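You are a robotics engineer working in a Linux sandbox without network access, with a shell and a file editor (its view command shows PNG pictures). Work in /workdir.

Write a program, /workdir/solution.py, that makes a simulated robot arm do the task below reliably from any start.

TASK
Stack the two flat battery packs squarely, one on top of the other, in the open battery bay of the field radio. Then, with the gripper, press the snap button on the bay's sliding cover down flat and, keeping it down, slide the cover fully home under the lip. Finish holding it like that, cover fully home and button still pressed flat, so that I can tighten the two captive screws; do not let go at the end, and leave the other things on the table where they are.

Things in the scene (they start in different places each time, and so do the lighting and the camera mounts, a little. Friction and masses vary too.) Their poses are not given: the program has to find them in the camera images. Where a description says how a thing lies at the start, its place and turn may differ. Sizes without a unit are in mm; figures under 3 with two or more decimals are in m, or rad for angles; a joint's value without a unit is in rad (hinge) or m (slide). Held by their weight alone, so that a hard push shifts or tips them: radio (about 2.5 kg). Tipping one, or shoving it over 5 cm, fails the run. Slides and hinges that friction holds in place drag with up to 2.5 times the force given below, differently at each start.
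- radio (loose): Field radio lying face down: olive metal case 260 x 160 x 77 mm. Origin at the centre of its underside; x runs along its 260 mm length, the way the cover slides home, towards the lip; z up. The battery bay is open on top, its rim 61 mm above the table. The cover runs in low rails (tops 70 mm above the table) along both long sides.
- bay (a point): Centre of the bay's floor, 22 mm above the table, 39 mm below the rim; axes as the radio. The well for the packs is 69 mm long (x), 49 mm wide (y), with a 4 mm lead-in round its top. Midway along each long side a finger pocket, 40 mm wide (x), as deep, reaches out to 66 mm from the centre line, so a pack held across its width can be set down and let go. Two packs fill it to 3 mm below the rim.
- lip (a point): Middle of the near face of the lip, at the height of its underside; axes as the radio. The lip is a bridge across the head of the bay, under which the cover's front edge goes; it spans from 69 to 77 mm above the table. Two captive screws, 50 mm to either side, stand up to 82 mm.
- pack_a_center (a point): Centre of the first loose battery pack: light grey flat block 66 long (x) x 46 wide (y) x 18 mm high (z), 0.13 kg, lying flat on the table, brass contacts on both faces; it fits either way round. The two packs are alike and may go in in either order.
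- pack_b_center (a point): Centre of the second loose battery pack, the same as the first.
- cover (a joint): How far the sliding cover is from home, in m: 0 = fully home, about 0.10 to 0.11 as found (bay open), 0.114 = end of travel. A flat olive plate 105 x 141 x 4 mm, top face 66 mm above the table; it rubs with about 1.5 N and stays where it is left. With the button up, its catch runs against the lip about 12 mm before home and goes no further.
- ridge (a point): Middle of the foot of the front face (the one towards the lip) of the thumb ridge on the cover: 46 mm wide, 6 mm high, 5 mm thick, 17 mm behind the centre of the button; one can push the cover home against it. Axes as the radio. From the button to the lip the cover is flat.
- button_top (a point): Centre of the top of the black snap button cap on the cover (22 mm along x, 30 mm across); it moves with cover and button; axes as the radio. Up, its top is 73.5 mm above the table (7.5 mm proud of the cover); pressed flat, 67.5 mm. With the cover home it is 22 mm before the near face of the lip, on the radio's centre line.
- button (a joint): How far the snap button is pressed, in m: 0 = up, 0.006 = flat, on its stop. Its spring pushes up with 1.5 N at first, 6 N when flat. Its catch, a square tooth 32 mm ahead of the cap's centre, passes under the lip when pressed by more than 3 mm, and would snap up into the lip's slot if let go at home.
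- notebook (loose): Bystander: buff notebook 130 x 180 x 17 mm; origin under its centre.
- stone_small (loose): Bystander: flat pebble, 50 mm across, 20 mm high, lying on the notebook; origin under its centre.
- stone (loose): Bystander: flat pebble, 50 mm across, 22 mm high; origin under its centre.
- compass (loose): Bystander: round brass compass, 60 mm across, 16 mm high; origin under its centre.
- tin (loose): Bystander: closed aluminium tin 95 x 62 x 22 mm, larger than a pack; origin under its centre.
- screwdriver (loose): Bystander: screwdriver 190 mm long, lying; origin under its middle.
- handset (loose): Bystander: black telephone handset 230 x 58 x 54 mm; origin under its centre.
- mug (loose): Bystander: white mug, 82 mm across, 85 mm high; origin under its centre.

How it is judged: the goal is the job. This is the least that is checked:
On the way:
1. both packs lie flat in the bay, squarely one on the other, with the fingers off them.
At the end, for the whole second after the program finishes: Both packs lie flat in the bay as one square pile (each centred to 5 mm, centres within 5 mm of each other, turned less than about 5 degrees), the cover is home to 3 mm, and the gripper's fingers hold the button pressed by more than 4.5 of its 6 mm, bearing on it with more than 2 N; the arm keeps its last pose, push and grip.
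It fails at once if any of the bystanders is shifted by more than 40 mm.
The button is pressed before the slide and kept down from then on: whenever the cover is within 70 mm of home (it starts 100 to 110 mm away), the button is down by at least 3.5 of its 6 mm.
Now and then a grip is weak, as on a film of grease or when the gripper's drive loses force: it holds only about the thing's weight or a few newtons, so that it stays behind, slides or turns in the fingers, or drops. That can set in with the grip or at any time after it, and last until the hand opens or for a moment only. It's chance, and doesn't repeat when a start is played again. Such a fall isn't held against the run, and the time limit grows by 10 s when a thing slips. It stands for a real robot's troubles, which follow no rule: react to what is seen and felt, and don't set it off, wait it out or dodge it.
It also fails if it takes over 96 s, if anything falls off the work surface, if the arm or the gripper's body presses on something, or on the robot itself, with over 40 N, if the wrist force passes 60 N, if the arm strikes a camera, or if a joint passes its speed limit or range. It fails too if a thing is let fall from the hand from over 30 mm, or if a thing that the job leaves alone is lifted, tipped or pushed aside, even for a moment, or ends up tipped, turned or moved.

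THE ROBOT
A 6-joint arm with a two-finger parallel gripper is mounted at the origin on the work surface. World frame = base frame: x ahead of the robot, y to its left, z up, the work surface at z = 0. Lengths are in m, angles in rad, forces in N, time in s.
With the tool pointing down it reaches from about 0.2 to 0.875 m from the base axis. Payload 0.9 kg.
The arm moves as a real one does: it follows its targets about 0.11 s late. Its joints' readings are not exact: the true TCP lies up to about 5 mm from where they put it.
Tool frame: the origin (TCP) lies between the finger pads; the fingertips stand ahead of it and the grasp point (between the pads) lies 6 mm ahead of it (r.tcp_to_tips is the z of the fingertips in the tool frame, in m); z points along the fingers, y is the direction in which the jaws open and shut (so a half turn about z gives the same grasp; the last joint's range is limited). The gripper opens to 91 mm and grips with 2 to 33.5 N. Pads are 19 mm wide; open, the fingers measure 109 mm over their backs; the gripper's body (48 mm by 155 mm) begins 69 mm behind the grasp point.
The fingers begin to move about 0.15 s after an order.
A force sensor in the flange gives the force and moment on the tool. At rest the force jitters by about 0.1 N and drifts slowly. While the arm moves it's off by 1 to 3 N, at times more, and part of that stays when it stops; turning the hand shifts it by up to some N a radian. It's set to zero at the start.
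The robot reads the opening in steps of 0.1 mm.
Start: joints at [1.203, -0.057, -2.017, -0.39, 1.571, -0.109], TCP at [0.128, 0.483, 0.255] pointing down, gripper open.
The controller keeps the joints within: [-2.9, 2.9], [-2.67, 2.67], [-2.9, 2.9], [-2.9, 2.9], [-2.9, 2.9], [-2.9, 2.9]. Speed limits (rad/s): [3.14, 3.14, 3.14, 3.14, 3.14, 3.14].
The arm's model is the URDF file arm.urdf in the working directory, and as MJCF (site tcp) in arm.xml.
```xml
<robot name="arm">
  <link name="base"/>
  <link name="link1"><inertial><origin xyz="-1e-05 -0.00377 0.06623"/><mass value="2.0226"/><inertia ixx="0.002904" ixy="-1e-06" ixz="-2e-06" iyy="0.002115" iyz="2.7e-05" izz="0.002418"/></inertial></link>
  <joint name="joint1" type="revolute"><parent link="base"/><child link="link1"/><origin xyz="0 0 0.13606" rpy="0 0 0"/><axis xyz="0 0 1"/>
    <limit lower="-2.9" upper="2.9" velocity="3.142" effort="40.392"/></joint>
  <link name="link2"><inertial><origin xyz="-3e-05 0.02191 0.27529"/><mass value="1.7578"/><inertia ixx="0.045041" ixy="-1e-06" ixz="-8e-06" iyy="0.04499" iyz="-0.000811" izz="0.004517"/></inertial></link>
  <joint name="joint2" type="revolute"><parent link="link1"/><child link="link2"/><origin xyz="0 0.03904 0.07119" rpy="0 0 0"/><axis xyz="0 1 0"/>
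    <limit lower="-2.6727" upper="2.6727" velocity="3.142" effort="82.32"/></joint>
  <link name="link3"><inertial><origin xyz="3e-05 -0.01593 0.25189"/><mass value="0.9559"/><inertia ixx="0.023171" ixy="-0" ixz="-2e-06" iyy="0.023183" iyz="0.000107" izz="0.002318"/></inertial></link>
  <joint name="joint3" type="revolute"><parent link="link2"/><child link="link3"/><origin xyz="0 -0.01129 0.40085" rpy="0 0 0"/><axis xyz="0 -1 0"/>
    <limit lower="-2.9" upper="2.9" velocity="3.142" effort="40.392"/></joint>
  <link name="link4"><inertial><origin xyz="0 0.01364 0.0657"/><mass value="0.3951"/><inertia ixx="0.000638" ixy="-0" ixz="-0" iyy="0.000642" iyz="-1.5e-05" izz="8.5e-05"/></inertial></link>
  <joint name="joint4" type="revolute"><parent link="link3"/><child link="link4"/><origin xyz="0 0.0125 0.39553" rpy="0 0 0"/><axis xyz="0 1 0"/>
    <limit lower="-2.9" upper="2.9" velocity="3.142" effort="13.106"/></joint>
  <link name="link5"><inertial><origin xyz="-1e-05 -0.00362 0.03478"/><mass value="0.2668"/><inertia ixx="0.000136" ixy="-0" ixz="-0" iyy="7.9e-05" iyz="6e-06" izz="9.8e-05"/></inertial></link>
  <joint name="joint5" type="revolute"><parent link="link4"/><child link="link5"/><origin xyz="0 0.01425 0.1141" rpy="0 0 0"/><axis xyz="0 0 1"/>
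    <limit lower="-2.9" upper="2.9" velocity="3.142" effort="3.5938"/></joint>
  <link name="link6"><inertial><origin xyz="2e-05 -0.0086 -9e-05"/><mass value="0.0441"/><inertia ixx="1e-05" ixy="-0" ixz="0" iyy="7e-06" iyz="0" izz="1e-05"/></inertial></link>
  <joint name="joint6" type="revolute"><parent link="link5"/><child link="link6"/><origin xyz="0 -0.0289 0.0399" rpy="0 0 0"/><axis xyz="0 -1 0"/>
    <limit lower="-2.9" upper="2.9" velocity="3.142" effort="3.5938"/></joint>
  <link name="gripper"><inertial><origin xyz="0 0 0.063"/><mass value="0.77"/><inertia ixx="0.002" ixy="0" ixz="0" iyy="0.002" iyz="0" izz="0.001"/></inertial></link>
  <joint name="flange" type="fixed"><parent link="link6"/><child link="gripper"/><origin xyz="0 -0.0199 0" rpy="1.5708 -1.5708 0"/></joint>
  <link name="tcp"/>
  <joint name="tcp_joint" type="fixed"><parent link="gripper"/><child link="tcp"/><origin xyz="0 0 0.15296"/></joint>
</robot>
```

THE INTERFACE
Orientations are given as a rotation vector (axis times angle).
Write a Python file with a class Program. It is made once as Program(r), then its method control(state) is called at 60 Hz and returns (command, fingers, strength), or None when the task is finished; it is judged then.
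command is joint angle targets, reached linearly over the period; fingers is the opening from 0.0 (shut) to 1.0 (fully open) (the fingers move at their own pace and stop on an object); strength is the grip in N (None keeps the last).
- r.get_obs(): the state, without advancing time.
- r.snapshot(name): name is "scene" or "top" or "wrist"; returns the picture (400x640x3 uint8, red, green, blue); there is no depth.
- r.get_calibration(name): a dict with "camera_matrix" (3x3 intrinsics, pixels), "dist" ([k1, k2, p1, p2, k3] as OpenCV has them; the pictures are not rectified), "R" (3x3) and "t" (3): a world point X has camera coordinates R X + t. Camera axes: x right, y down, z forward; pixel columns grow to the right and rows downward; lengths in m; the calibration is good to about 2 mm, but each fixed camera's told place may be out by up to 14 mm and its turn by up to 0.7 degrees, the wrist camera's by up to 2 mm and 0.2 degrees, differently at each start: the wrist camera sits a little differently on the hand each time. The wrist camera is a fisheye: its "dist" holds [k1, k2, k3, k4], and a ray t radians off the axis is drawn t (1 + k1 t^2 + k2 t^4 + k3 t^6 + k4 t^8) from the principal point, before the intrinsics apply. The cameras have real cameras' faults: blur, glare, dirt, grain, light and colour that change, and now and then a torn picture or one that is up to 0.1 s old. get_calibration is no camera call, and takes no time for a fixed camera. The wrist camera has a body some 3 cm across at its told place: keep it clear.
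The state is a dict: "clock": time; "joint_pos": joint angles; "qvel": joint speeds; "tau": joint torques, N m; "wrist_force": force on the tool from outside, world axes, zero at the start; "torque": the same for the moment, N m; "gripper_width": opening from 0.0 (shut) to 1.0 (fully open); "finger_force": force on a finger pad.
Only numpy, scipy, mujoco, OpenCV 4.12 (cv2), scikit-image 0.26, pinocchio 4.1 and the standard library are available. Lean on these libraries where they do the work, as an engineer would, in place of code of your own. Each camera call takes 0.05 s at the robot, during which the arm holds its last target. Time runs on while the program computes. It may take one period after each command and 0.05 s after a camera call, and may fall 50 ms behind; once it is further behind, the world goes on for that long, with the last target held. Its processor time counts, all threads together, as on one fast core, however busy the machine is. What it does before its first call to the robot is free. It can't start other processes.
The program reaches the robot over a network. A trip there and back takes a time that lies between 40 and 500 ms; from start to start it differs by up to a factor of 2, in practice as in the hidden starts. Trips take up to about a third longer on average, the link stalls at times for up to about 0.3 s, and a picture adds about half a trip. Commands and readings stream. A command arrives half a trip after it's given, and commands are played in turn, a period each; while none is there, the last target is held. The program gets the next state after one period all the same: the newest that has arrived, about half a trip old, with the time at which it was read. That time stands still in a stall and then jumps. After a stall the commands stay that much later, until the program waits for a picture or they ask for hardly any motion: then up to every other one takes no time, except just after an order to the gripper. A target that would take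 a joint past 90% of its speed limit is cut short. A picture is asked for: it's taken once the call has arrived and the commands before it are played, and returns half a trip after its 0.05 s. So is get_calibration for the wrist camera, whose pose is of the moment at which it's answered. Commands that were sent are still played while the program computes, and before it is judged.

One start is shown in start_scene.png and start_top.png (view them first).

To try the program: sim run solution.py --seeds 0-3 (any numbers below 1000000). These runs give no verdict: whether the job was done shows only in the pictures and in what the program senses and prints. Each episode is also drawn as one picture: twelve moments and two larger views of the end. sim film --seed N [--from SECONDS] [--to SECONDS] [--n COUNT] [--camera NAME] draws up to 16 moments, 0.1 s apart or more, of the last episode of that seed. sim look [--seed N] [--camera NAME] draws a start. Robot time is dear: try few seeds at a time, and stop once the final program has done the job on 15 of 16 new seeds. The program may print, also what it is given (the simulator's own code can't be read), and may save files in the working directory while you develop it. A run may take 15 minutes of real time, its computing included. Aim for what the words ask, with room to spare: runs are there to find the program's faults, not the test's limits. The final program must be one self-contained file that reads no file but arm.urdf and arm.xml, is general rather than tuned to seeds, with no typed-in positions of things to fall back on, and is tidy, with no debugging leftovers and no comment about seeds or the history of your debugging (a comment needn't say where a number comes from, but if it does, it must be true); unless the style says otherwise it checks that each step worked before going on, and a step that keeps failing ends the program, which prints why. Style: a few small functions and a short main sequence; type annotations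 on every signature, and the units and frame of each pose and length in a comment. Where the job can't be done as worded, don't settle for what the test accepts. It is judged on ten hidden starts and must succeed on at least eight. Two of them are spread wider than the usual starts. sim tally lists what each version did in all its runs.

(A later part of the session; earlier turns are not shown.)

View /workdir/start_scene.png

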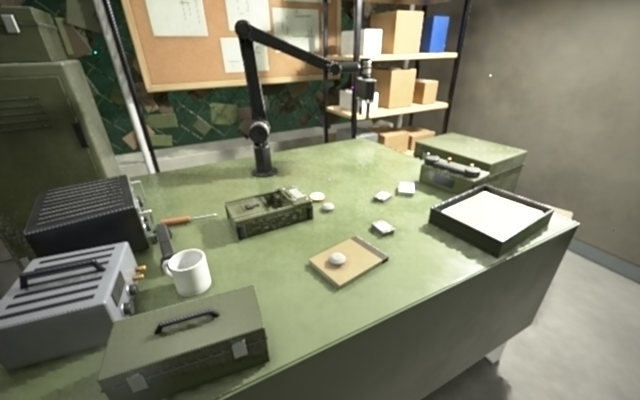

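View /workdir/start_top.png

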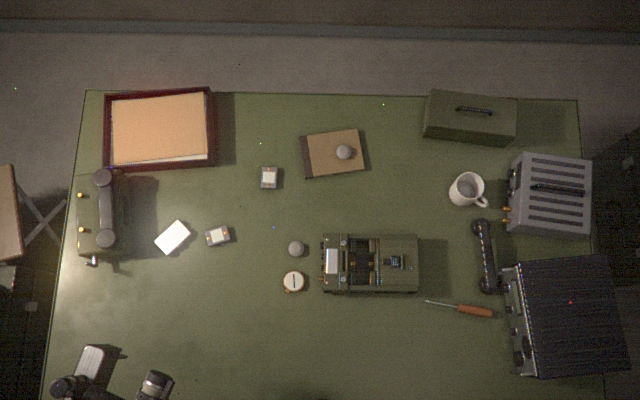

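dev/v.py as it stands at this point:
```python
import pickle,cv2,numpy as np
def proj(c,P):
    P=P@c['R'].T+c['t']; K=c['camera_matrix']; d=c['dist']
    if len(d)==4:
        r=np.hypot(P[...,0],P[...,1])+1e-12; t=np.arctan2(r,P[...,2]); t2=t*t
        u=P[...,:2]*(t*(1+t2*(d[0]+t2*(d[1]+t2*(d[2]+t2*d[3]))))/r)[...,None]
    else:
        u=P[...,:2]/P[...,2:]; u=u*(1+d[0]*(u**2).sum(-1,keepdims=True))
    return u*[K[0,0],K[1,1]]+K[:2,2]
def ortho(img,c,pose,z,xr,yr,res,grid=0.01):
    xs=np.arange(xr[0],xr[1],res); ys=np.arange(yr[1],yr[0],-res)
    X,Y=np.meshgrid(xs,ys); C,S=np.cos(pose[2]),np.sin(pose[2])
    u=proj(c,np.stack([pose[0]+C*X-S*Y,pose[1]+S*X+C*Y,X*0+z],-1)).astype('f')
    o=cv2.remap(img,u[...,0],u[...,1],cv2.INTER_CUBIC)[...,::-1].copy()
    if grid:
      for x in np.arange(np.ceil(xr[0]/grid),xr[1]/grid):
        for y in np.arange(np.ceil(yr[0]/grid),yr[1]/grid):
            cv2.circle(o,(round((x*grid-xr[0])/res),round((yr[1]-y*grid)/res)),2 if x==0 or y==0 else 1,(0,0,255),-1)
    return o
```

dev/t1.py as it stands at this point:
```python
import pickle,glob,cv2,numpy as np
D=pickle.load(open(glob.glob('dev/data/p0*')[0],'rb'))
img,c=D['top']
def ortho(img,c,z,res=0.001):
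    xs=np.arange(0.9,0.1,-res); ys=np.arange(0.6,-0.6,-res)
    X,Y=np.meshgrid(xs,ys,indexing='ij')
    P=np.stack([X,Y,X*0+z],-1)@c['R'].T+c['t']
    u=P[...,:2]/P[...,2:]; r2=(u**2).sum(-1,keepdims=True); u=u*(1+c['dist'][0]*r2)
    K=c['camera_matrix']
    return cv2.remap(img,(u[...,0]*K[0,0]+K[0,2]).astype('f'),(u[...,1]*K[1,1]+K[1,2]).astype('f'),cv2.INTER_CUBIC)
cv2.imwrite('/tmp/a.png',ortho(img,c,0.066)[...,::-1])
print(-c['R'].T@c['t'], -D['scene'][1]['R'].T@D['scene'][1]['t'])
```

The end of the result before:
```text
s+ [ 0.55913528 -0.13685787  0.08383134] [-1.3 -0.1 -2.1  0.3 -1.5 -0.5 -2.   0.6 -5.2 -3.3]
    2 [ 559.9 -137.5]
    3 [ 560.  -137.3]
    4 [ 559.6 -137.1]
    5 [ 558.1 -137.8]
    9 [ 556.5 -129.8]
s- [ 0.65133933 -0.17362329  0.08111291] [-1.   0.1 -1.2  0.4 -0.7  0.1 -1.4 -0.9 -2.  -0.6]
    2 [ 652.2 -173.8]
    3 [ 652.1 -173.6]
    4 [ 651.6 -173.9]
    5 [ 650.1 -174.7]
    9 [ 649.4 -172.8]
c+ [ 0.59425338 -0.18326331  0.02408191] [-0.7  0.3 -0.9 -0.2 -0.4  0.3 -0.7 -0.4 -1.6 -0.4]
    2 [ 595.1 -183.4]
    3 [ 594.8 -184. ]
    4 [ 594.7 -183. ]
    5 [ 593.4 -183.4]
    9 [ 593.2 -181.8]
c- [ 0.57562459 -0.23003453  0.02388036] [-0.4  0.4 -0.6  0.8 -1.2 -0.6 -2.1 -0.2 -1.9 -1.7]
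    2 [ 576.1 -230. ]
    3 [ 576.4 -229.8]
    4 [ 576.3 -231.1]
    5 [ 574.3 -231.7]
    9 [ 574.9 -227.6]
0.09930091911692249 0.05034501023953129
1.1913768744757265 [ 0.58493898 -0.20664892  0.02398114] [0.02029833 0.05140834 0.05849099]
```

```bash
cd /workdir; cat > dev/t4.py <<'E'
from v import *
L,P=pickle.load(open('dev/data/p1.pkl','rb'))
pose=(.5855,-.2068,1.1914)
o=[ortho(P[i][0],P[i][1],pose,z,(-.02,.13),(-.09,.09),.00025) for i,z in ((3,.0775),(4,.0775))]
o2=[ortho(P[i][0],P[i][1],pose,z,(-.11,.04),(-.09,.09),.00025) for i,z in ((3,.0615),(4,.0615))]
cv2.imwrite('/tmp/a.png',np.vstack([np.hstack(o),np.hstack(o2)]))
pose=(.5845,-.2075,1.1914)
o=[ortho(P[i][0],P[i][1],pose,z,(-.16,-.04),(-.04,.04),.0002) for i,z in ((4,.074),(6,.074),(9,.074),(5,.074))]
pose=(.611,.193,np.radians(-38))
o+=[ortho(P[i][0],P[i][1],pose,z,(-.06,.06),(-.04,.04),.0002)[:,:o[0].shape[1]] for i,z in ((10,.018),(11,.018))]
cv2.imwrite('/tmp/b.png',np.vstack([np.hstack(o[i:i+2]) for i in (0,2,4)]))
E
python dev/t4.py
```

View /tmp/a.png

View /tmp/b.png

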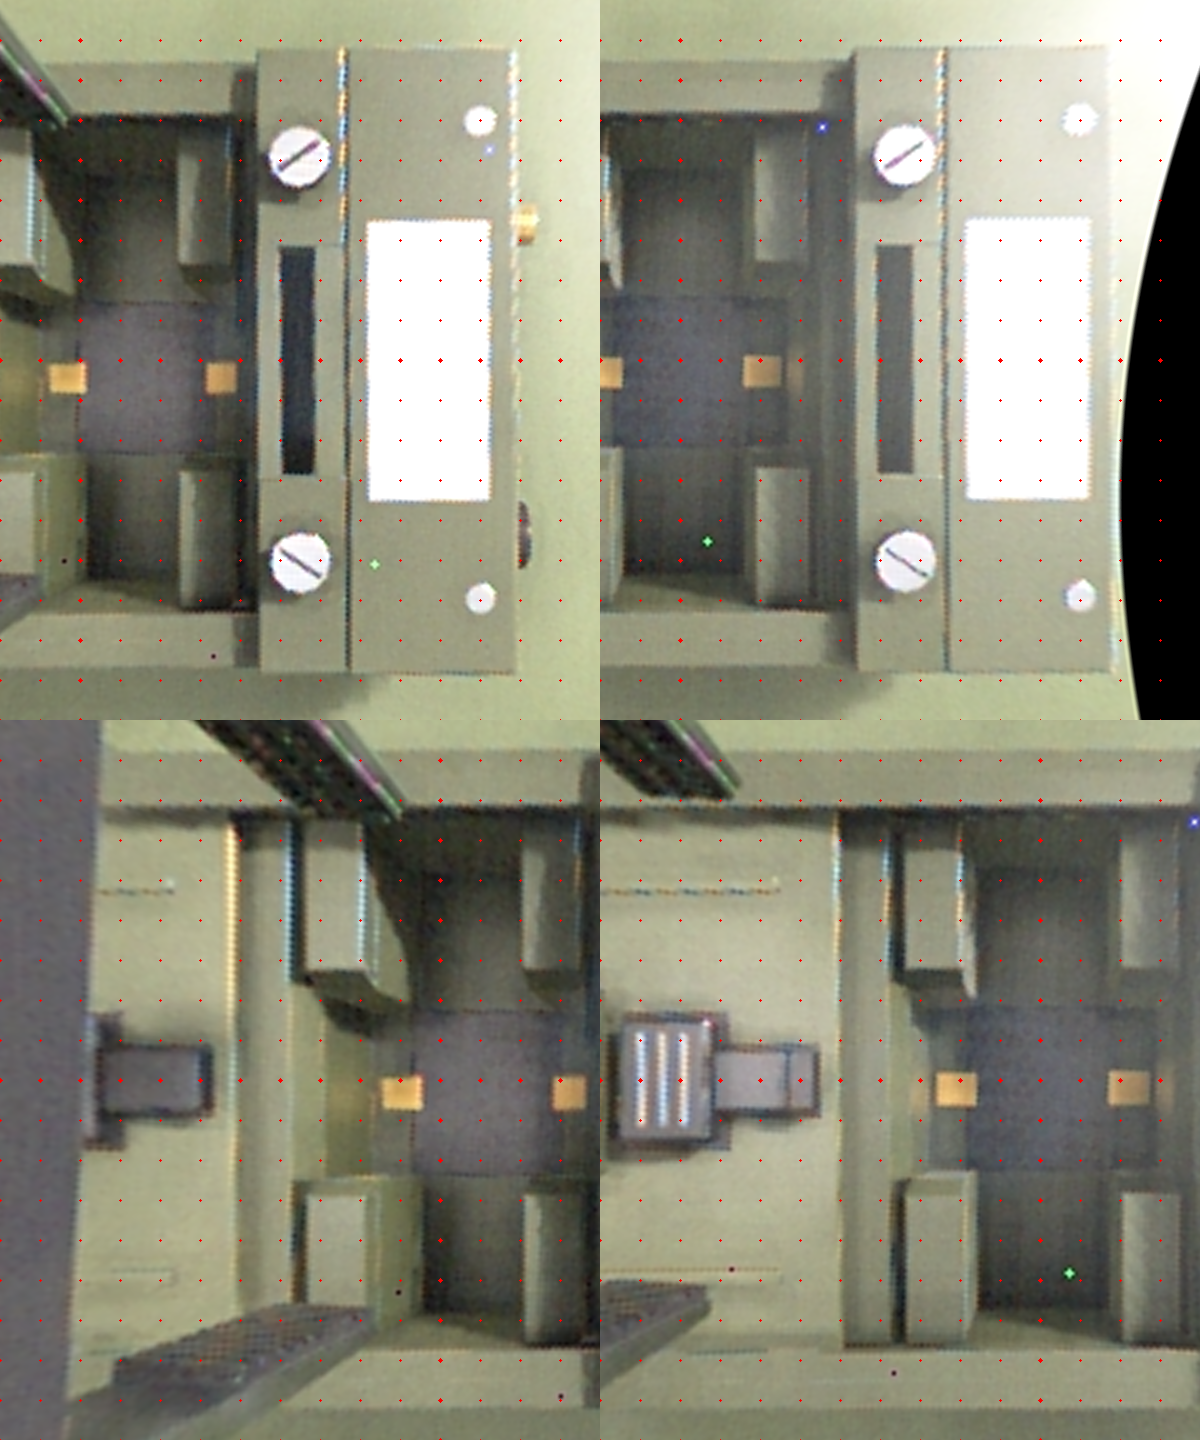

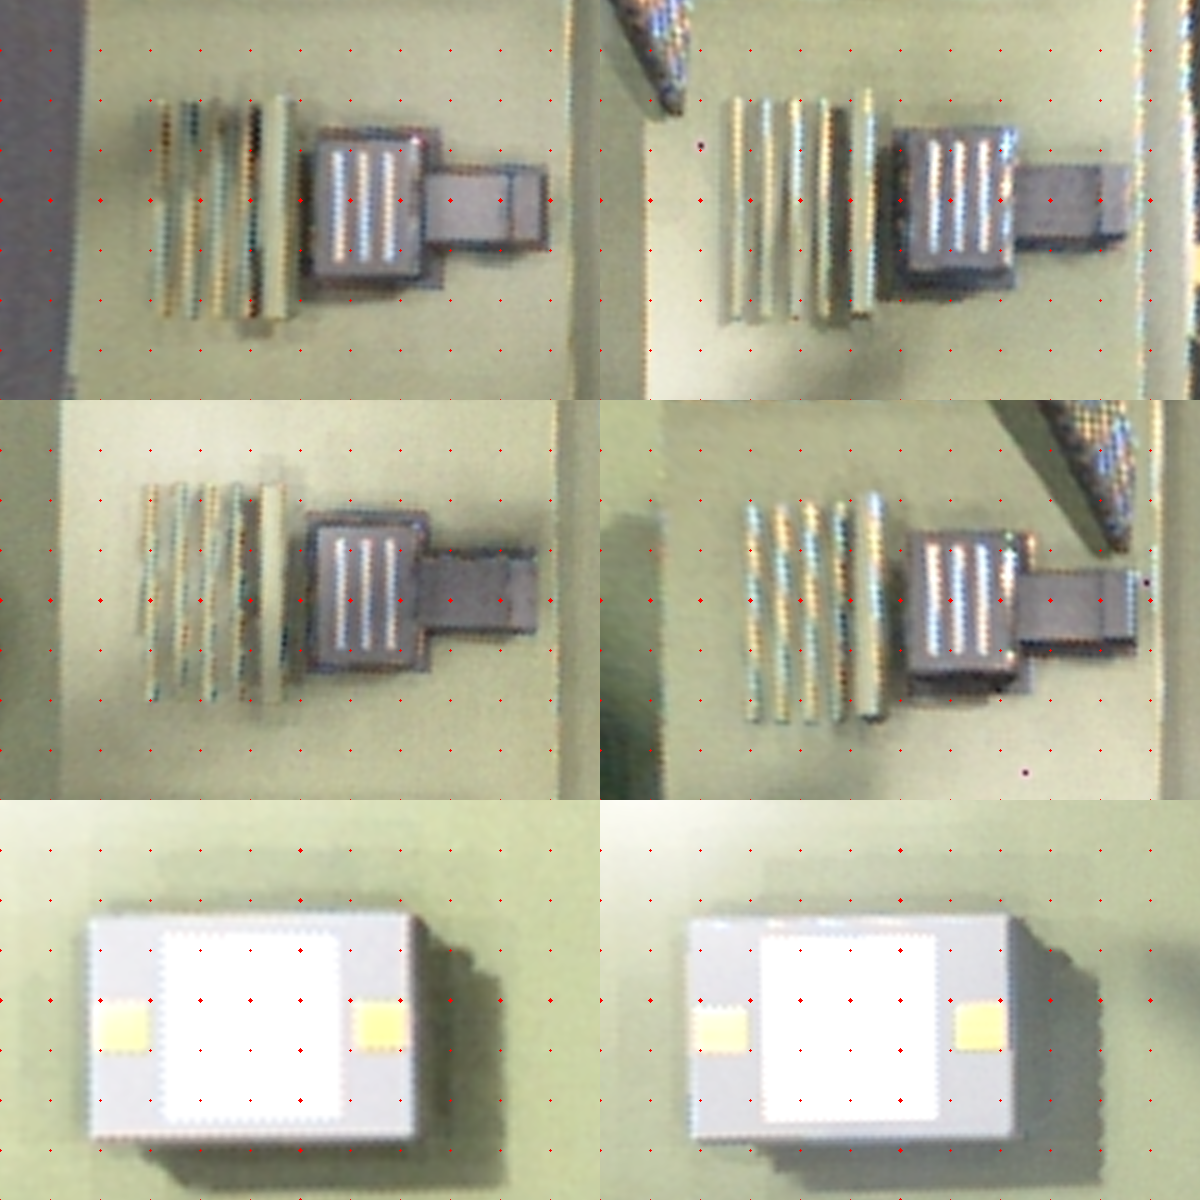

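```bash
cd /workdir; for s in $(seq 6 35); do sim look --seed $s --camera top >/dev/null; done; ls pics | wc -l
cat > dev/part_vision.py <<'E'
"""Stack two battery packs in a field radio, then press its cover's button and slide it home.

Units are m, rad, N and s, unless a comment says mm.
A pose is [x, y, z, yaw, pitch, roll], in the world frame unless a comment names another.
Frames, all with z up:
  hand   origin between the fingertips, x towards the wrist camera, y along the jaws' travel
  bay    origin on the table under the middle of the bay, x towards the lip
  pack   origin in the middle of its top face, x along its length
  cover  origin on the table under the middle of the button, axes as the bay
"""
from collections.abc import Callable, Generator
from typing import Any, NamedTuple

import cv2
import mujoco
import numpy as np
from scipy.optimize import least_squares
from scipy.spatial.transform import Rotation

Array = np.ndarray
Steps = Generator[None, None, Any]  # an action: it yields once per control period

cv2.setNumThreads(1)


# ---------------------------------------------------------------- poses

def pose(x: float = 0, y: float = 0, z: float = 0, yaw: float = 0) -> Array:
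    """A level pose (m, rad)."""
    return np.array([x, y, z, yaw, 0.0, 0.0])


def rotation(p: Array) -> Array:
    return Rotation.from_euler("ZYX", p[3:]).as_matrix()


def compose(a: Array, b: Array) -> Array:
    """Pose b, given in frame a, in the frame that a is given in."""
    turn = Rotation.from_matrix(rotation(a) @ rotation(b)).as_euler("ZYX")
    turn[0] = a[3] + b[3] + wrap(turn[0] - a[3] - b[3])
    return np.r_[a[:3] + rotation(a) @ b[:3], turn]


def relative(a: Array, b: Array) -> Array:
    """Pose b as seen from frame a."""
    back = rotation(a).T
    return np.r_[back @ (b[:3] - a[:3]), Rotation.from_matrix(back @ rotation(b)).as_euler("ZYX")]


def wrap(angle: float, period: float = 2 * np.pi) -> float:
    return (angle + period / 2) % period - period / 2


def tilt(p: Array) -> float:
    """Angle (rad) between the pose's z axis and the vertical."""
    return float(np.arccos(np.clip(rotation(p)[2, 2], -1, 1)))


# ---------------------------------------------------------------- what things look like

class Model(NamedTuple):
    edges: Array  # rows: point on an edge (m), unit vector to its brighter side; the thing's frame
    colour: tuple[float, float, float]  # weights of red, green and blue that make "brightness"
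    height: float  # m, z in the thing's frame of the plane that most edges lie near


def line(x0: float, y0: float, x1: float, y1: float, z: float) -> Array:
    """A straight edge that is brighter on its left; mm in, Model rows out."""
    length = np.hypot(x1 - x0, y1 - y0)
    count = max(2, round(length / 2.5))
    along = ((np.arange(count) + 0.5) / count)[:, None]
    points = (np.array([x0, y0, z]) + along * [x1 - x0, y1 - y0, 0]) / 1000
    return np.c_[points, np.tile([(y0 - y1) / length, (x1 - x0) / length, 0], (count, 1))]


def box(x: float, y: float, z: float, length: float, width: float, shade: int) -> Array:
    """A bright (shade 1) or dark (-1) rectangle; centre and sides in mm."""
    corners = ([x, y] + np.array([[-1, -1], [1, -1], [1, 1], [-1, 1]]) * [length / 2, width / 2])[::shade]
    return np.vstack([line(*corners[i - 1], *corners[i], z) for i in range(4)])


def disc(x: float, y: float, z: float, radius: float) -> Array:
    """A bright disc; centre and radius in mm."""
    angles = np.linspace(0, 2 * np.pi, round(2.5 * radius), endpoint=False)
    outward = np.c_[np.cos(angles), np.sin(angles), 0 * angles]
    return np.c_[([x, y, z] + radius * outward) / 1000, -outward]


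PACK = Model(np.vstack([  # mm, pack frame
    box(0, 0, 0, 65.4, 45.4, 1), box(0, 0, 0, 35.4, 37, 1),  # outline, label
    box(26, 0, 0, 10, 10, -1), box(-26, 0, 0, 10, 10, -1),  # contacts
]), (0, 0, 1), 0.0)

RADIO = Model(np.vstack([  # mm, bay frame
    box(87, 0, 77.5, 30, 70, 1), box(54, 0, 77, 9, 57, -1),  # name plate, slot in the lip
    disc(55.5, 50, 82, 7.3), disc(55.5, -50, 82, 7.3),  # screws
    disc(100, 60, 78, 3.8), disc(100, -60, 78, 3.8),  # lamps
    line(44.5, 64, 44.5, -64, 77),  # near edge of the lip
    line(-38, 64.5, 40, 64.5, 70), line(40, -64.5, -38, -64.5, 70),  # inner edges of the rails
]), (0.33, 0.34, 0.33), 0.075)

COVER = Model(np.vstack([  # mm, cover frame: the black button and catch on the olive plate
    line(-12, -16, -12, 16, 68), line(-12, 16, 12, 16, 68), line(12, -16, -12, -16, 68),
    line(12, 16, 12, 8.5, 67), line(12, -8.5, 12, -16, 67),
    line(12, 8.5, 36, 8.5, 67), line(36, -8.5, 12, -8.5, 67), line(36, 8.5, 36, -8.5, 68),
]), (0.5, 1.5, -2.0), 0.068)


# ---------------------------------------------------------------- vision

class View(NamedTuple):
    image: Array  # rows x columns x RGB
    camera: dict  # as get_calibration gives it


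def project(camera: dict, points: Array) -> Array:
    """World points (m) to pixels."""
    lens = cv2.fisheye if len(camera["dist"]) == 4 else cv2
    local = points @ camera["R"].T + camera["t"]
    return lens.projectPoints(local[:, None], np.zeros(3), np.zeros(3),
                              camera["camera_matrix"], camera["dist"])[0][:, 0]


def brightness(view: View, model: Model) -> Array:
    return cv2.GaussianBlur(view.image.astype(np.float32) @ np.float32(model.colour), (0, 0), 0.8)


def edge_map(view: View, model: Model, corner: Array, size: int, cell: float) -> Array:
    """Edge directions on a level square of size x size cells; corner (world) and cell in m."""
    camera = view.camera
    lens = cv2.fisheye if len(camera["dist"]) == 4 else cv2
    to_camera = np.c_[camera["R"][:, :2] * cell, camera["R"] @ corner + camera["t"]]
    maps = lens.initUndistortRectifyMap(camera["camera_matrix"], camera["dist"], np.eye(3),
                                        np.linalg.inv(to_camera), (size, size), cv2.CV_32FC1)
    flat = cv2.remap(brightness(view, model), *maps, cv2.INTER_LINEAR, borderMode=cv2.BORDER_REPLICATE)
    slope = np.dstack(np.gradient(cv2.GaussianBlur(flat, (0, 0), 0.6))[::-1])
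    return slope / np.sqrt((slope ** 2).sum(2, keepdims=True) + 3.0 ** 2)


def search(view: View, model: Model, centre: Array, reach: float, turns: Array,
           cell: float) -> list[tuple[float, Array]]:
    """Best matches (score up to 1, level pose) within reach (m) of the pose centre.

    turns are the yaws to try (rad, added to the centre's); cell is the grid's pitch (m)."""
    margin = int(np.linalg.norm(model.edges[:, :2], axis=1).max() / cell) + 2
    steps = round(reach / cell)
    corner = centre[:3] + [-(steps + margin) * cell, -(steps + margin) * cell, model.height]
    edges = edge_map(view, model, corner, 2 * (steps + margin) + 1, cell)
    scores = []
    for turn in turns:
        spin = rotation(pose(yaw=centre[3] + turn))[:2, :2]
        columns, rows = np.rint(model.edges[:, :2] @ spin.T / cell + margin).astype(int).T
        template = np.zeros((2 * margin + 1, 2 * margin + 1, 2), np.float32)
        np.add.at(template, (rows, columns), model.edges[:, 3:5] @ spin.T / len(rows))
        scores.append(cv2.matchTemplate(edges, template, cv2.TM_CCORR))
    best, which = np.max(scores, 0), np.argmax(scores, 0)
    found = []
    for _ in range(4):
        _, score, _, (column, row) = cv2.minMaxLoc(best)
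        shift = pose((column - steps) * cell, (row - steps) * cell, 0, turns[which[row, column]])
        found.append((score, pose(*centre[:4]) + shift))
        cv2.circle(best, (column, row), round(0.04 / cell), -1.0, -1)
    return found


def place_edges(camera: dict, model: Model, p: Array, shift: float = 0.0) -> Array:
    """Pixels of the model's edge points at pose p, moved by shift (m) to their brighter side."""
    return project(camera, (model.edges[:, :3] + shift * model.edges[:, 3:]) @ rotation(p).T + p[:3])


def find_edges(grey: Array, pixels: Array, normals: Array, reach: float) -> tuple[Array, Array]:
    """The steepest rise within reach (pixels) along each normal: its offset, and whether it is real."""
    offsets = np.arange(-reach - 0.5, reach + 0.6, 0.25)
    probes = (pixels[:, None] + offsets[:, None] * normals[:, None]).astype(np.float32)
    profile = cv2.remap(grey, probes, None, cv2.INTER_CUBIC, borderMode=cv2.BORDER_REPLICATE)
    rise = profile[:, 4:] - profile[:, :-4]
    peak = (rise * np.exp(-(offsets[2:-2] / reach) ** 2)).argmax(1)
    near = np.abs(np.arange(rise.shape[1]) - peak[:, None]) <= 6
    peak = np.where(near, rise, -np.inf).argmax(1)
    return offsets[2:-2][peak], (rise[np.arange(len(peak)), peak] > 2.5) & (peak > 0) & (peak < rise.shape[1] - 1)


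def refine(view: View, model: Model, guess: Array, spread: Array) -> tuple[float, Array]:
    """Fit the model's edges to the picture: (share of edge points that agree, pose).

    spread is how far each of the pose's six numbers may be from the guess (m, rad)."""
    grey = brightness(view, model)
    change = np.zeros(7)  # pose change in spreads, then the pixels by which bright parts bloom
    for reach in (5.0, 3.5, 2.5, 2.5):
        p = guess + change[:6] * spread
        pixels = place_edges(view.camera, model, p)
        along = model._replace(edges=np.c_[model.edges[:, :3], np.cross(model.edges[:, 3:], [0, 0, 1])])
        normals = (place_edges(view.camera, along, p, 1e-4) - pixels) @ [[0, -1], [1, 0]]
        normals /= np.linalg.norm(normals, axis=1, keepdims=True)
        offsets, seen = find_edges(grey, pixels, normals, reach)

        def misfit(c: Array) -> Array:
            moved = place_edges(view.camera, model, guess + c[:6] * spread) - pixels
            return np.r_[((moved * normals).sum(1) - c[6] - offsets)[seen], 0.5 * c[:6], 2 * c[6]]

        fit = least_squares(misfit, change, loss="cauchy", f_scale=reach / 6, ftol=1e-4, max_nfev=15)
        change = fit.x
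    return float((np.abs(fit.fun[:-7]) < 0.8).sum() / len(seen)), guess + change[:6] * spread
E
cat > dev/t5.py <<'E'
from part_vision import *
import pickle,glob,time
D=pickle.load(open(glob.glob('dev/data/p0*')[0],'rb')); c=D['top'][1]
ims=[]
for i in list(range(1,7))+list(range(8,38)):
    im=cv2.imread(f'pics/look_{i}.png'); v=View(im[...,::-1],c)
    t=time.process_time()
    r=search(v,RADIO,pose(.53,0),.45,np.radians(np.arange(0,360,5)),.003)
    t1=time.process_time()
    p=search(v,PACK,pose(.53,0.1,.018),.5,np.radians(np.arange(0,180,10)),.0025)
    print(i,[round(x[0],2) for x in r[:2]],r[0][1][:2].round(2),round(np.degrees(r[0][1][3])),[round(x[0],2) for x in p],p[0][1][:2].round(2),p[1][1][:2].round(2),round(t1-t,2),round(time.process_time()-t1,2))
    for m,q in [(RADIO,r[0][1]),(PACK,p[0][1]),(PACK,p[1][1])]:
        for u in place_edges(c,m,q): im[int(u[1]+.5),int(u[0]+.5)]=(0,0,255)
    ims.append(im[110:350,140:500])
cv2.imwrite('/tmp/a.png',np.vstack([np.hstack(ims[i:i+4]) for i in range(0,36,4)]))
E
python dev/t5.py
```

View /tmp/a.png

```text
38
1 [0.9, 0.39] [ 0.59 -0.21] 65 [0.78, 0.78, 0.53, 0.51] [0.61 0.19] [0.43 0.15] 0.57 0.21
2 [0.9, 0.39] [ 0.48 -0.06] 110 [0.81, 0.79, 0.52, 0.49] [0.52 0.13] [0.49 0.32] 0.54 0.23
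3 [0.9, 0.39] [ 0.47 -0.14] 75 [0.79, 0.78, 0.55, 0.54] [0.33 0.26] [0.59 0.16] 0.53 0.24
4 [0.91, 0.43] [ 0.59 -0.13] 90 [0.82, 0.82, 0.59, 0.57] [0.5  0.12] [0.71 0.12] 0.54 0.24
5 [0.92, 0.39] [ 0.58 -0.05] 65 [0.79, 0.75, 0.6, 0.5] [0.53 0.17] [0.6  0.36] 0.56 0.23
6 [0.88, 0.37] [ 0.64 -0.11] 85 [0.77, 0.77, 0.56, 0.49] [0.56 0.3 ] [0.41 0.3 ] 0.56 0.25
8 [0.92, 0.44] [ 0.49 -0.16] 80 [0.84, 0.83, 0.53, 0.51] [0.45 0.36] [0.54 0.28] 0.55 0.26
9 [0.92, 0.39] [ 0.58 -0.09] 70 [0.81, 0.79, 0.59, 0.49] [0.45 0.07] [0.58 0.11] 0.59 0.24
10 [0.92, 0.41] [ 0.49 -0.19] 105 [0.83, 0.81, 0.55, 0.54] [0.62 0.2 ] [0.37 0.24] 0.56 0.23
11 [0.91, 0.4] [ 0.5 -0.1] 105 [0.82, 0.81, 0.56, 0.52] [0.51 0.14] [0.64 0.3 ] 0.54 0.25
12 [0.94, 0.4] [ 0.55 -0.17] 70 [0.78, 0.76, 0.53, 0.5] [0.68 0.18] [0.55 0.31] 0.59 0.24
13 [0.9, 0.39] [ 0.42 -0.22] 65 [0.78, 0.76, 0.54, 0.53] [0.49 0.12] [0.68 0.12] 0.56 0.25
14 [0.92, 0.37] [0.49 0.01] 75 [0.78, 0.75, 0.5, 0.5] [0.52 0.34] [0.66 0.22] 0.53 0.23
15 [0.86, 0.37] [ 0.6  -0.12] 80 [0.75, 0.73, 0.56, 0.52] [0.63 0.18] [0.49 0.25] 0.58 0.24
16 [0.9, 0.39] [ 0.57 -0.13] 105 [0.78, 0.76, 0.52, 0.51] [0.43 0.24] [0.71 0.18] 0.54 0.24
17 [0.93, 0.39] [ 0.52 -0.02] 65 [0.73, 0.67, 0.5, 0.48] [0.54 0.19] [0.69 0.22] 0.55 0.25
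18 [0.9, 0.37] [ 0.46 -0.16] 75 [0.76, 0.75, 0.51, 0.48] [0.47 0.15] [0.66 0.14] 0.61 0.25
19 [0.92, 0.4] [ 0.66 -0.22] 80 [0.78, 0.76, 0.5, 0.49] [0.59 0.07] [0.41 0.16] 0.56 0.24
20 [0.88, 0.43] [ 0.68 -0.03] 70 [0.8, 0.8, 0.54, 0.53] [0.58 0.16] [0.46 0.26] 0.57 0.24
21 [0.91, 0.35] [ 0.44 -0.06] 70 [0.75, 0.75, 0.54, 0.53] [0.46 0.13] [0.66 0.18] 0.61 0.26
22 [0.93, 0.43] [ 0.51 -0.16] 90 [0.8, 0.8, 0.58, 0.55] [0.44 0.09] [0.58 0.27] 0.59 0.25
23 [0.88, 0.38] [ 0.48 -0.25] 75 [0.78, 0.78, 0.48, 0.48] [0.46 0.16] [0.53 0.31] 0.55 0.25
24 [0.87, 0.41] [ 0.53 -0.2 ] 95 [0.78, 0.78, 0.52, 0.52] [0.64 0.31] [0.47 0.26] 0.61 0.23
25 [0.9, 0.42] [ 0.69 -0.12] 70 [0.81, 0.79, 0.5, 0.49] [0.7  0.13] [0.45 0.13] 0.5 0.22
26 [0.87, 0.36] [ 0.46 -0.22] 85 [0.83, 0.82, 0.57, 0.53] [0.5  0.16] [0.58 0.3 ] 0.48 0.22
27 [0.9, 0.38] [ 0.51 -0.1 ] 80 [0.76, 0.73, 0.5, 0.49] [0.55 0.29] [0.56 0.15] 0.55 0.22
28 [0.89, 0.39] [ 0.49 -0.07] 95 [0.79, 0.79, 0.52, 0.5] [0.64 0.22] [0.48 0.3 ] 0.5 0.24
29 [0.94, 0.42] [ 0.49 -0.16] 80 [0.82, 0.81, 0.52, 0.51] [0.46 0.2 ] [0.65 0.3 ] 0.57 0.25
30 [0.87, 0.39] [ 0.64 -0.08] 65 [0.82, 0.8, 0.48, 0.48] [0.56 0.31] [0.6  0.15] 0.59 0.25
31 [0.91, 0.44] [ 0.46 -0.15] 75 [0.8, 0.79, 0.52, 0.51] [0.58 0.28] [0.51 0.2 ] 0.57 0.25
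32 [0.88, 0.37] [ 0.55 -0.21] 90 [0.8, 0.79, 0.53, 0.47] [0.38 0.19] [0.62 0.16] 0.56 0.24
33 [0.9, 0.41] [ 0.62 -0.13] 90 [0.78, 0.77, 0.55, 0.54] [0.49 0.22] [0.6  0.23] 0.57 0.23
34 [0.88, 0.39] [ 0.62 -0.18] 80 [0.77, 0.75, 0.51, 0.5] [0.69 0.18] [0.46 0.33] 0.54 0.26
35 [0.9, 0.36] [ 0.56 -0.13] 75 [0.78, 0.77, 0.53, 0.49] [0.44 0.16] [0.62 0.28] 0.55 0.24
36 [0.92, 0.36] [ 0.48 -0.15] 95 [0.81, 0.78, 0.53, 0.47] [0.45 0.12] [0.64 0.19] 0.58 0.25
37 [0.88, 0.37] [ 0.63 -0.15] 110 [0.83, 0.79, 0.52, 0.52] [0.42 0.16] [0.63 0.34] 0.55 0.24
```

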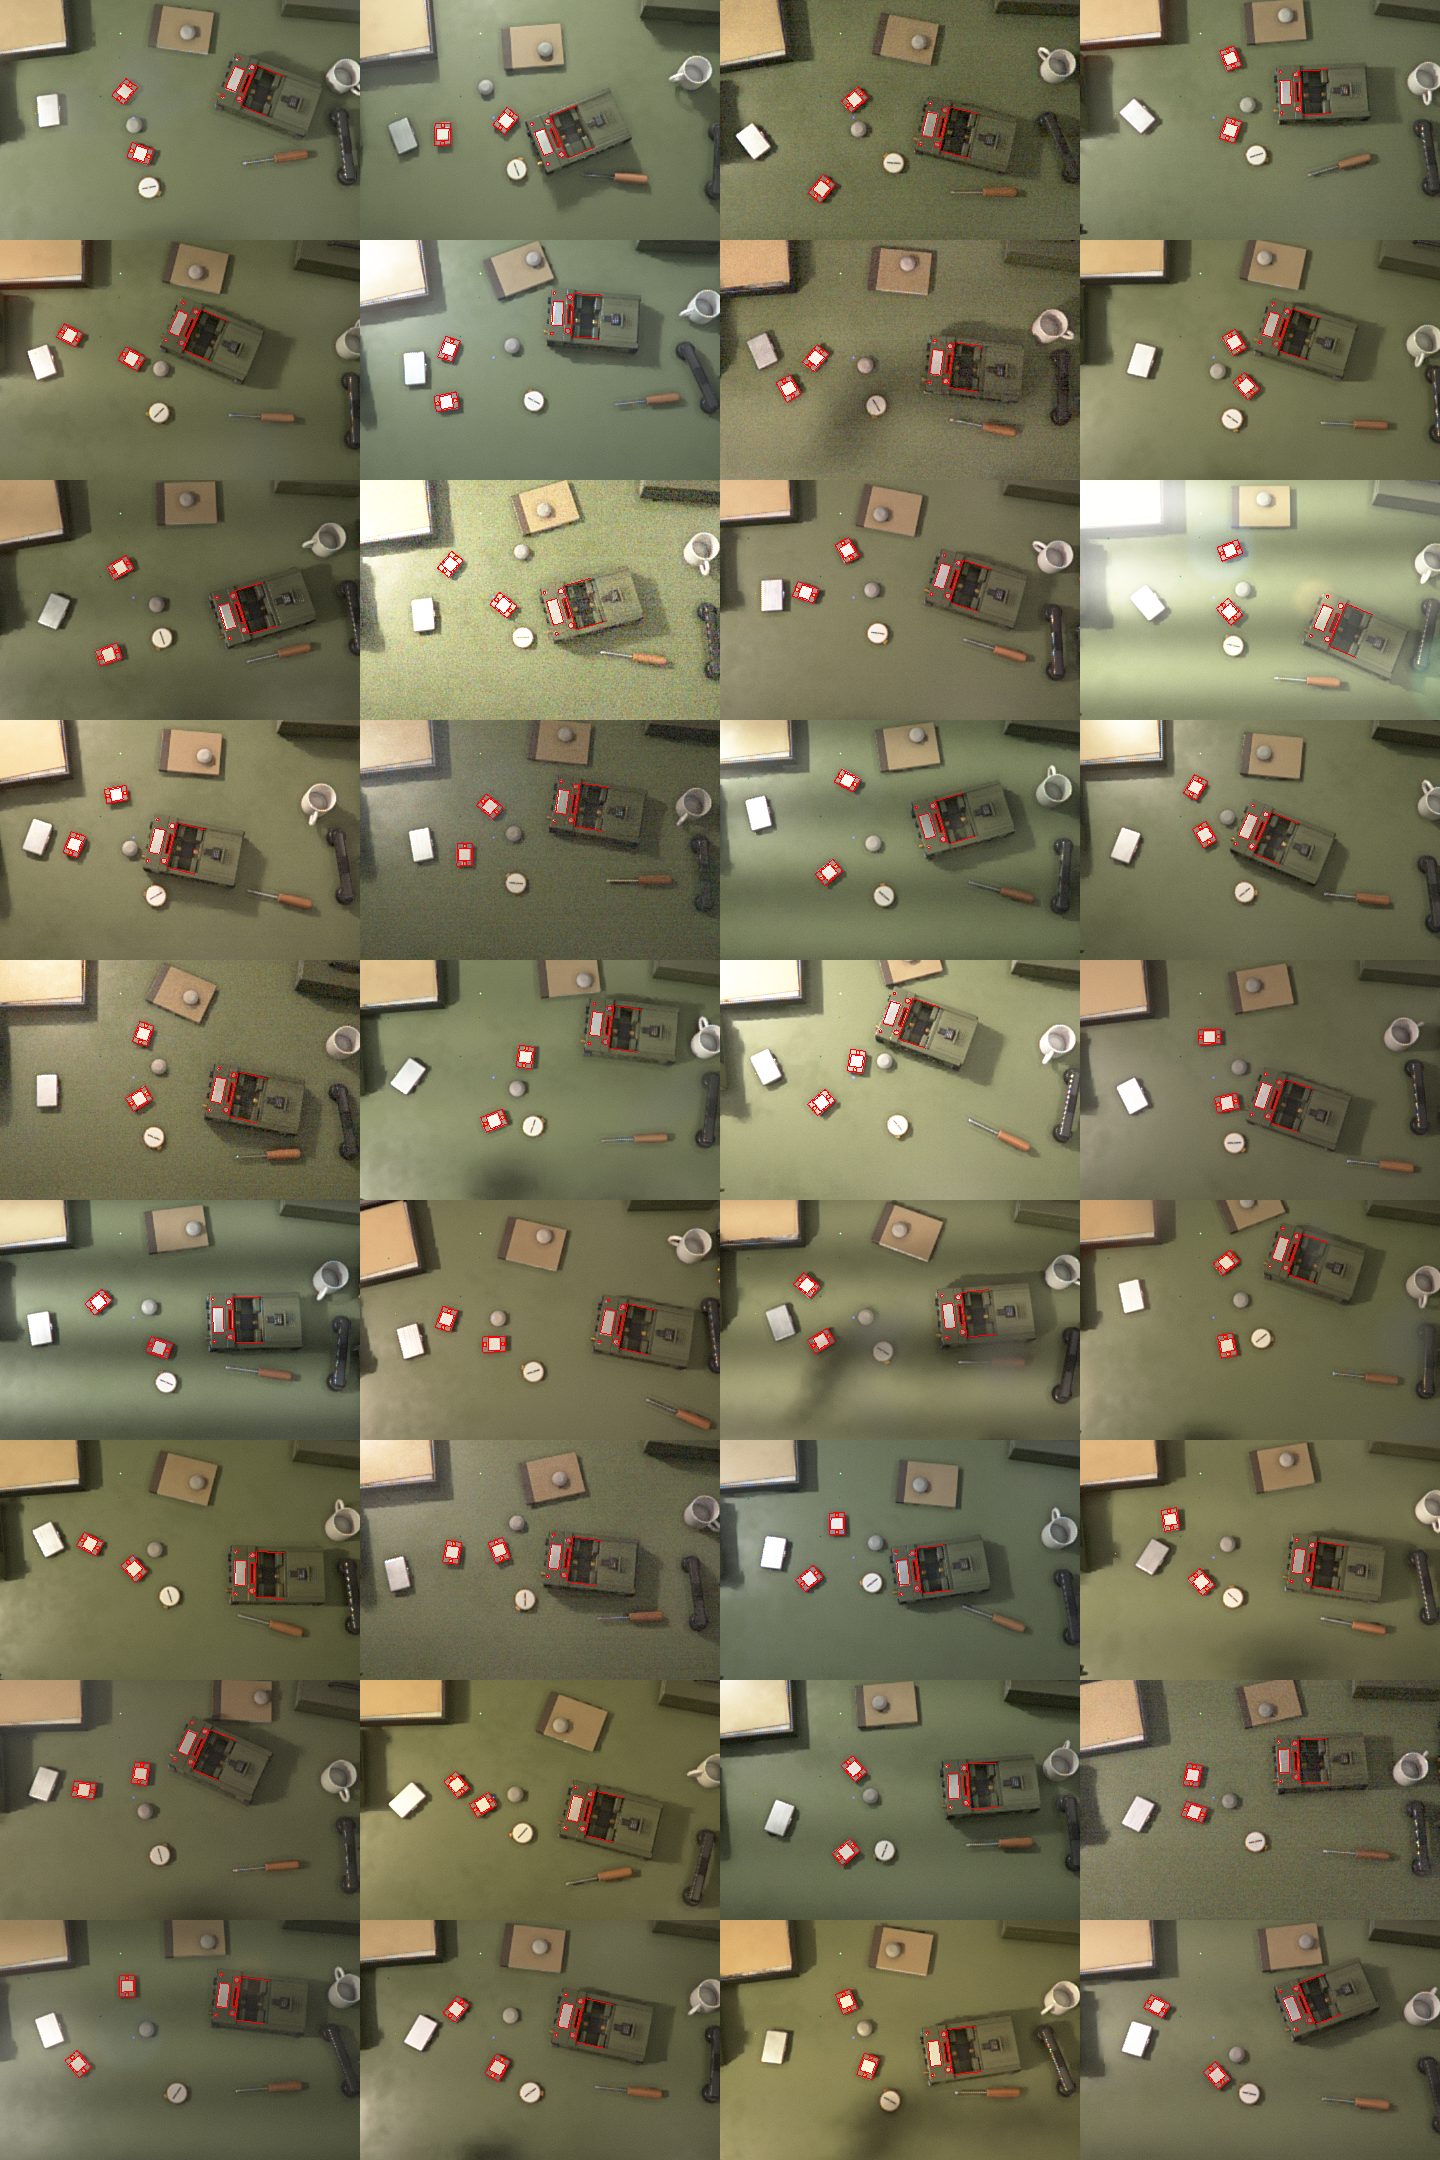

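```bash
cd /workdir; cat > dev/t6.py <<'E'
from part_vision import *
import pickle,glob,time
np.set_printoptions(suppress=True,precision=2,linewidth=160)
L,P=pickle.load(open('dev/data/p1.pkl','rb'))
ims=[]
def run(i,m,g,sp):
    v=View(*P[i][:2]); t=time.process_time()
    r=search(v,m,g,.03,np.radians(np.arange(-9,10,3)),.0012)
    q,p=refine(v,m,r[0][1],np.array(sp))
    print(i,round(r[0][0],2),round(q,2),p[:3]*1000,np.degrees(p[3:]),round(time.process_time()-t,2))
    im=cv2.resize(v.image[...,::-1],None,fx=3,fy=3,interpolation=cv2.INTER_CUBIC)
    U=place_edges(v.camera,m,p)*3+1
    for u in U: cv2.circle(im,(round(u[0]),round(u[1])),1,(0,0,255),-1)
    ims.append(cv2.getRectSubPix(im,(500,400),tuple(U.mean(0))))
for i in (2,3,4,5,6,9): run(i,RADIO,pose(.59,-.2,0,1.15),[.003,.003,.004,.05,.004,.004])
for i in (4,5,6,7,9): run(i,COVER,pose(.55,-.29,0,1.19),[.003,.003,.0005,.004,.001,.001])
for i in (10,11): run(i,PACK,pose(.61,.19,.018,-.66),[.003,.003,.004,.05,.004,.004])
for i in (10,11): run(i,PACK,pose(.61,.19,.018,-.66),[.003,.003,.004,.05,.2,.2])
cv2.imwrite('/tmp/a.png',np.vstack([np.hstack(ims[i:i+3]) for i in range(0,15,3)]))
E
python dev/t6.py
```

View /tmp/a.png

```text
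2 0.97 0.95 [ 584.91 -209.43    3.23] [68.63  2.08  0.02] 0.05
3 0.9 0.87 [ 585.   -208.93    2.27] [68.48  1.74 -0.01] 0.05
4 0.93 0.92 [ 585.11 -207.67    1.44] [68.52  0.2   0.05] 0.06
5 0.71 0.75 [ 583.6  -207.87    1.53] [68.55 -0.56  0.69] 0.05
6 0.55 0.65 [ 582.83 -209.76    2.86] [68.6   0.17  0.13] 0.05
9 0.54 0.68 [ 582.3  -208.14    1.73] [68.47  1.55  0.08] 0.05
4 0.82 0.47 [ 552.59 -290.21   -0.  ] [68.16 -0.   -0.  ] 0.03
5 0.84 0.64 [ 552.62 -288.65    0.09] [68.05  0.    0.  ] 0.02
6 0.85 0.68 [ 551.51 -289.49   -0.06] [68.98  0.    0.  ] 0.02
7 0.82 0.73 [ 551.51 -289.56   -0.14] [68.66  0.    0.  ] 0.02
9 0.87 0.59 [ 551.27 -287.78   -0.04] [68.2  0.  -0. ] 0.02
10 0.84 0.71 [598.08 196.82   9.05] [-37.52   0.02  -0.01] 0.02
11 0.81 0.83 [597.75 196.69  12.22] [-37.17   0.04   0.07] 0.03
10 0.84 0.71 [597.9  196.98   8.38] [-37.53   0.77  -0.16] 0.03
11 0.81 0.83 [597.76 196.7   12.15] [-37.32   0.38   1.29] 0.03
```

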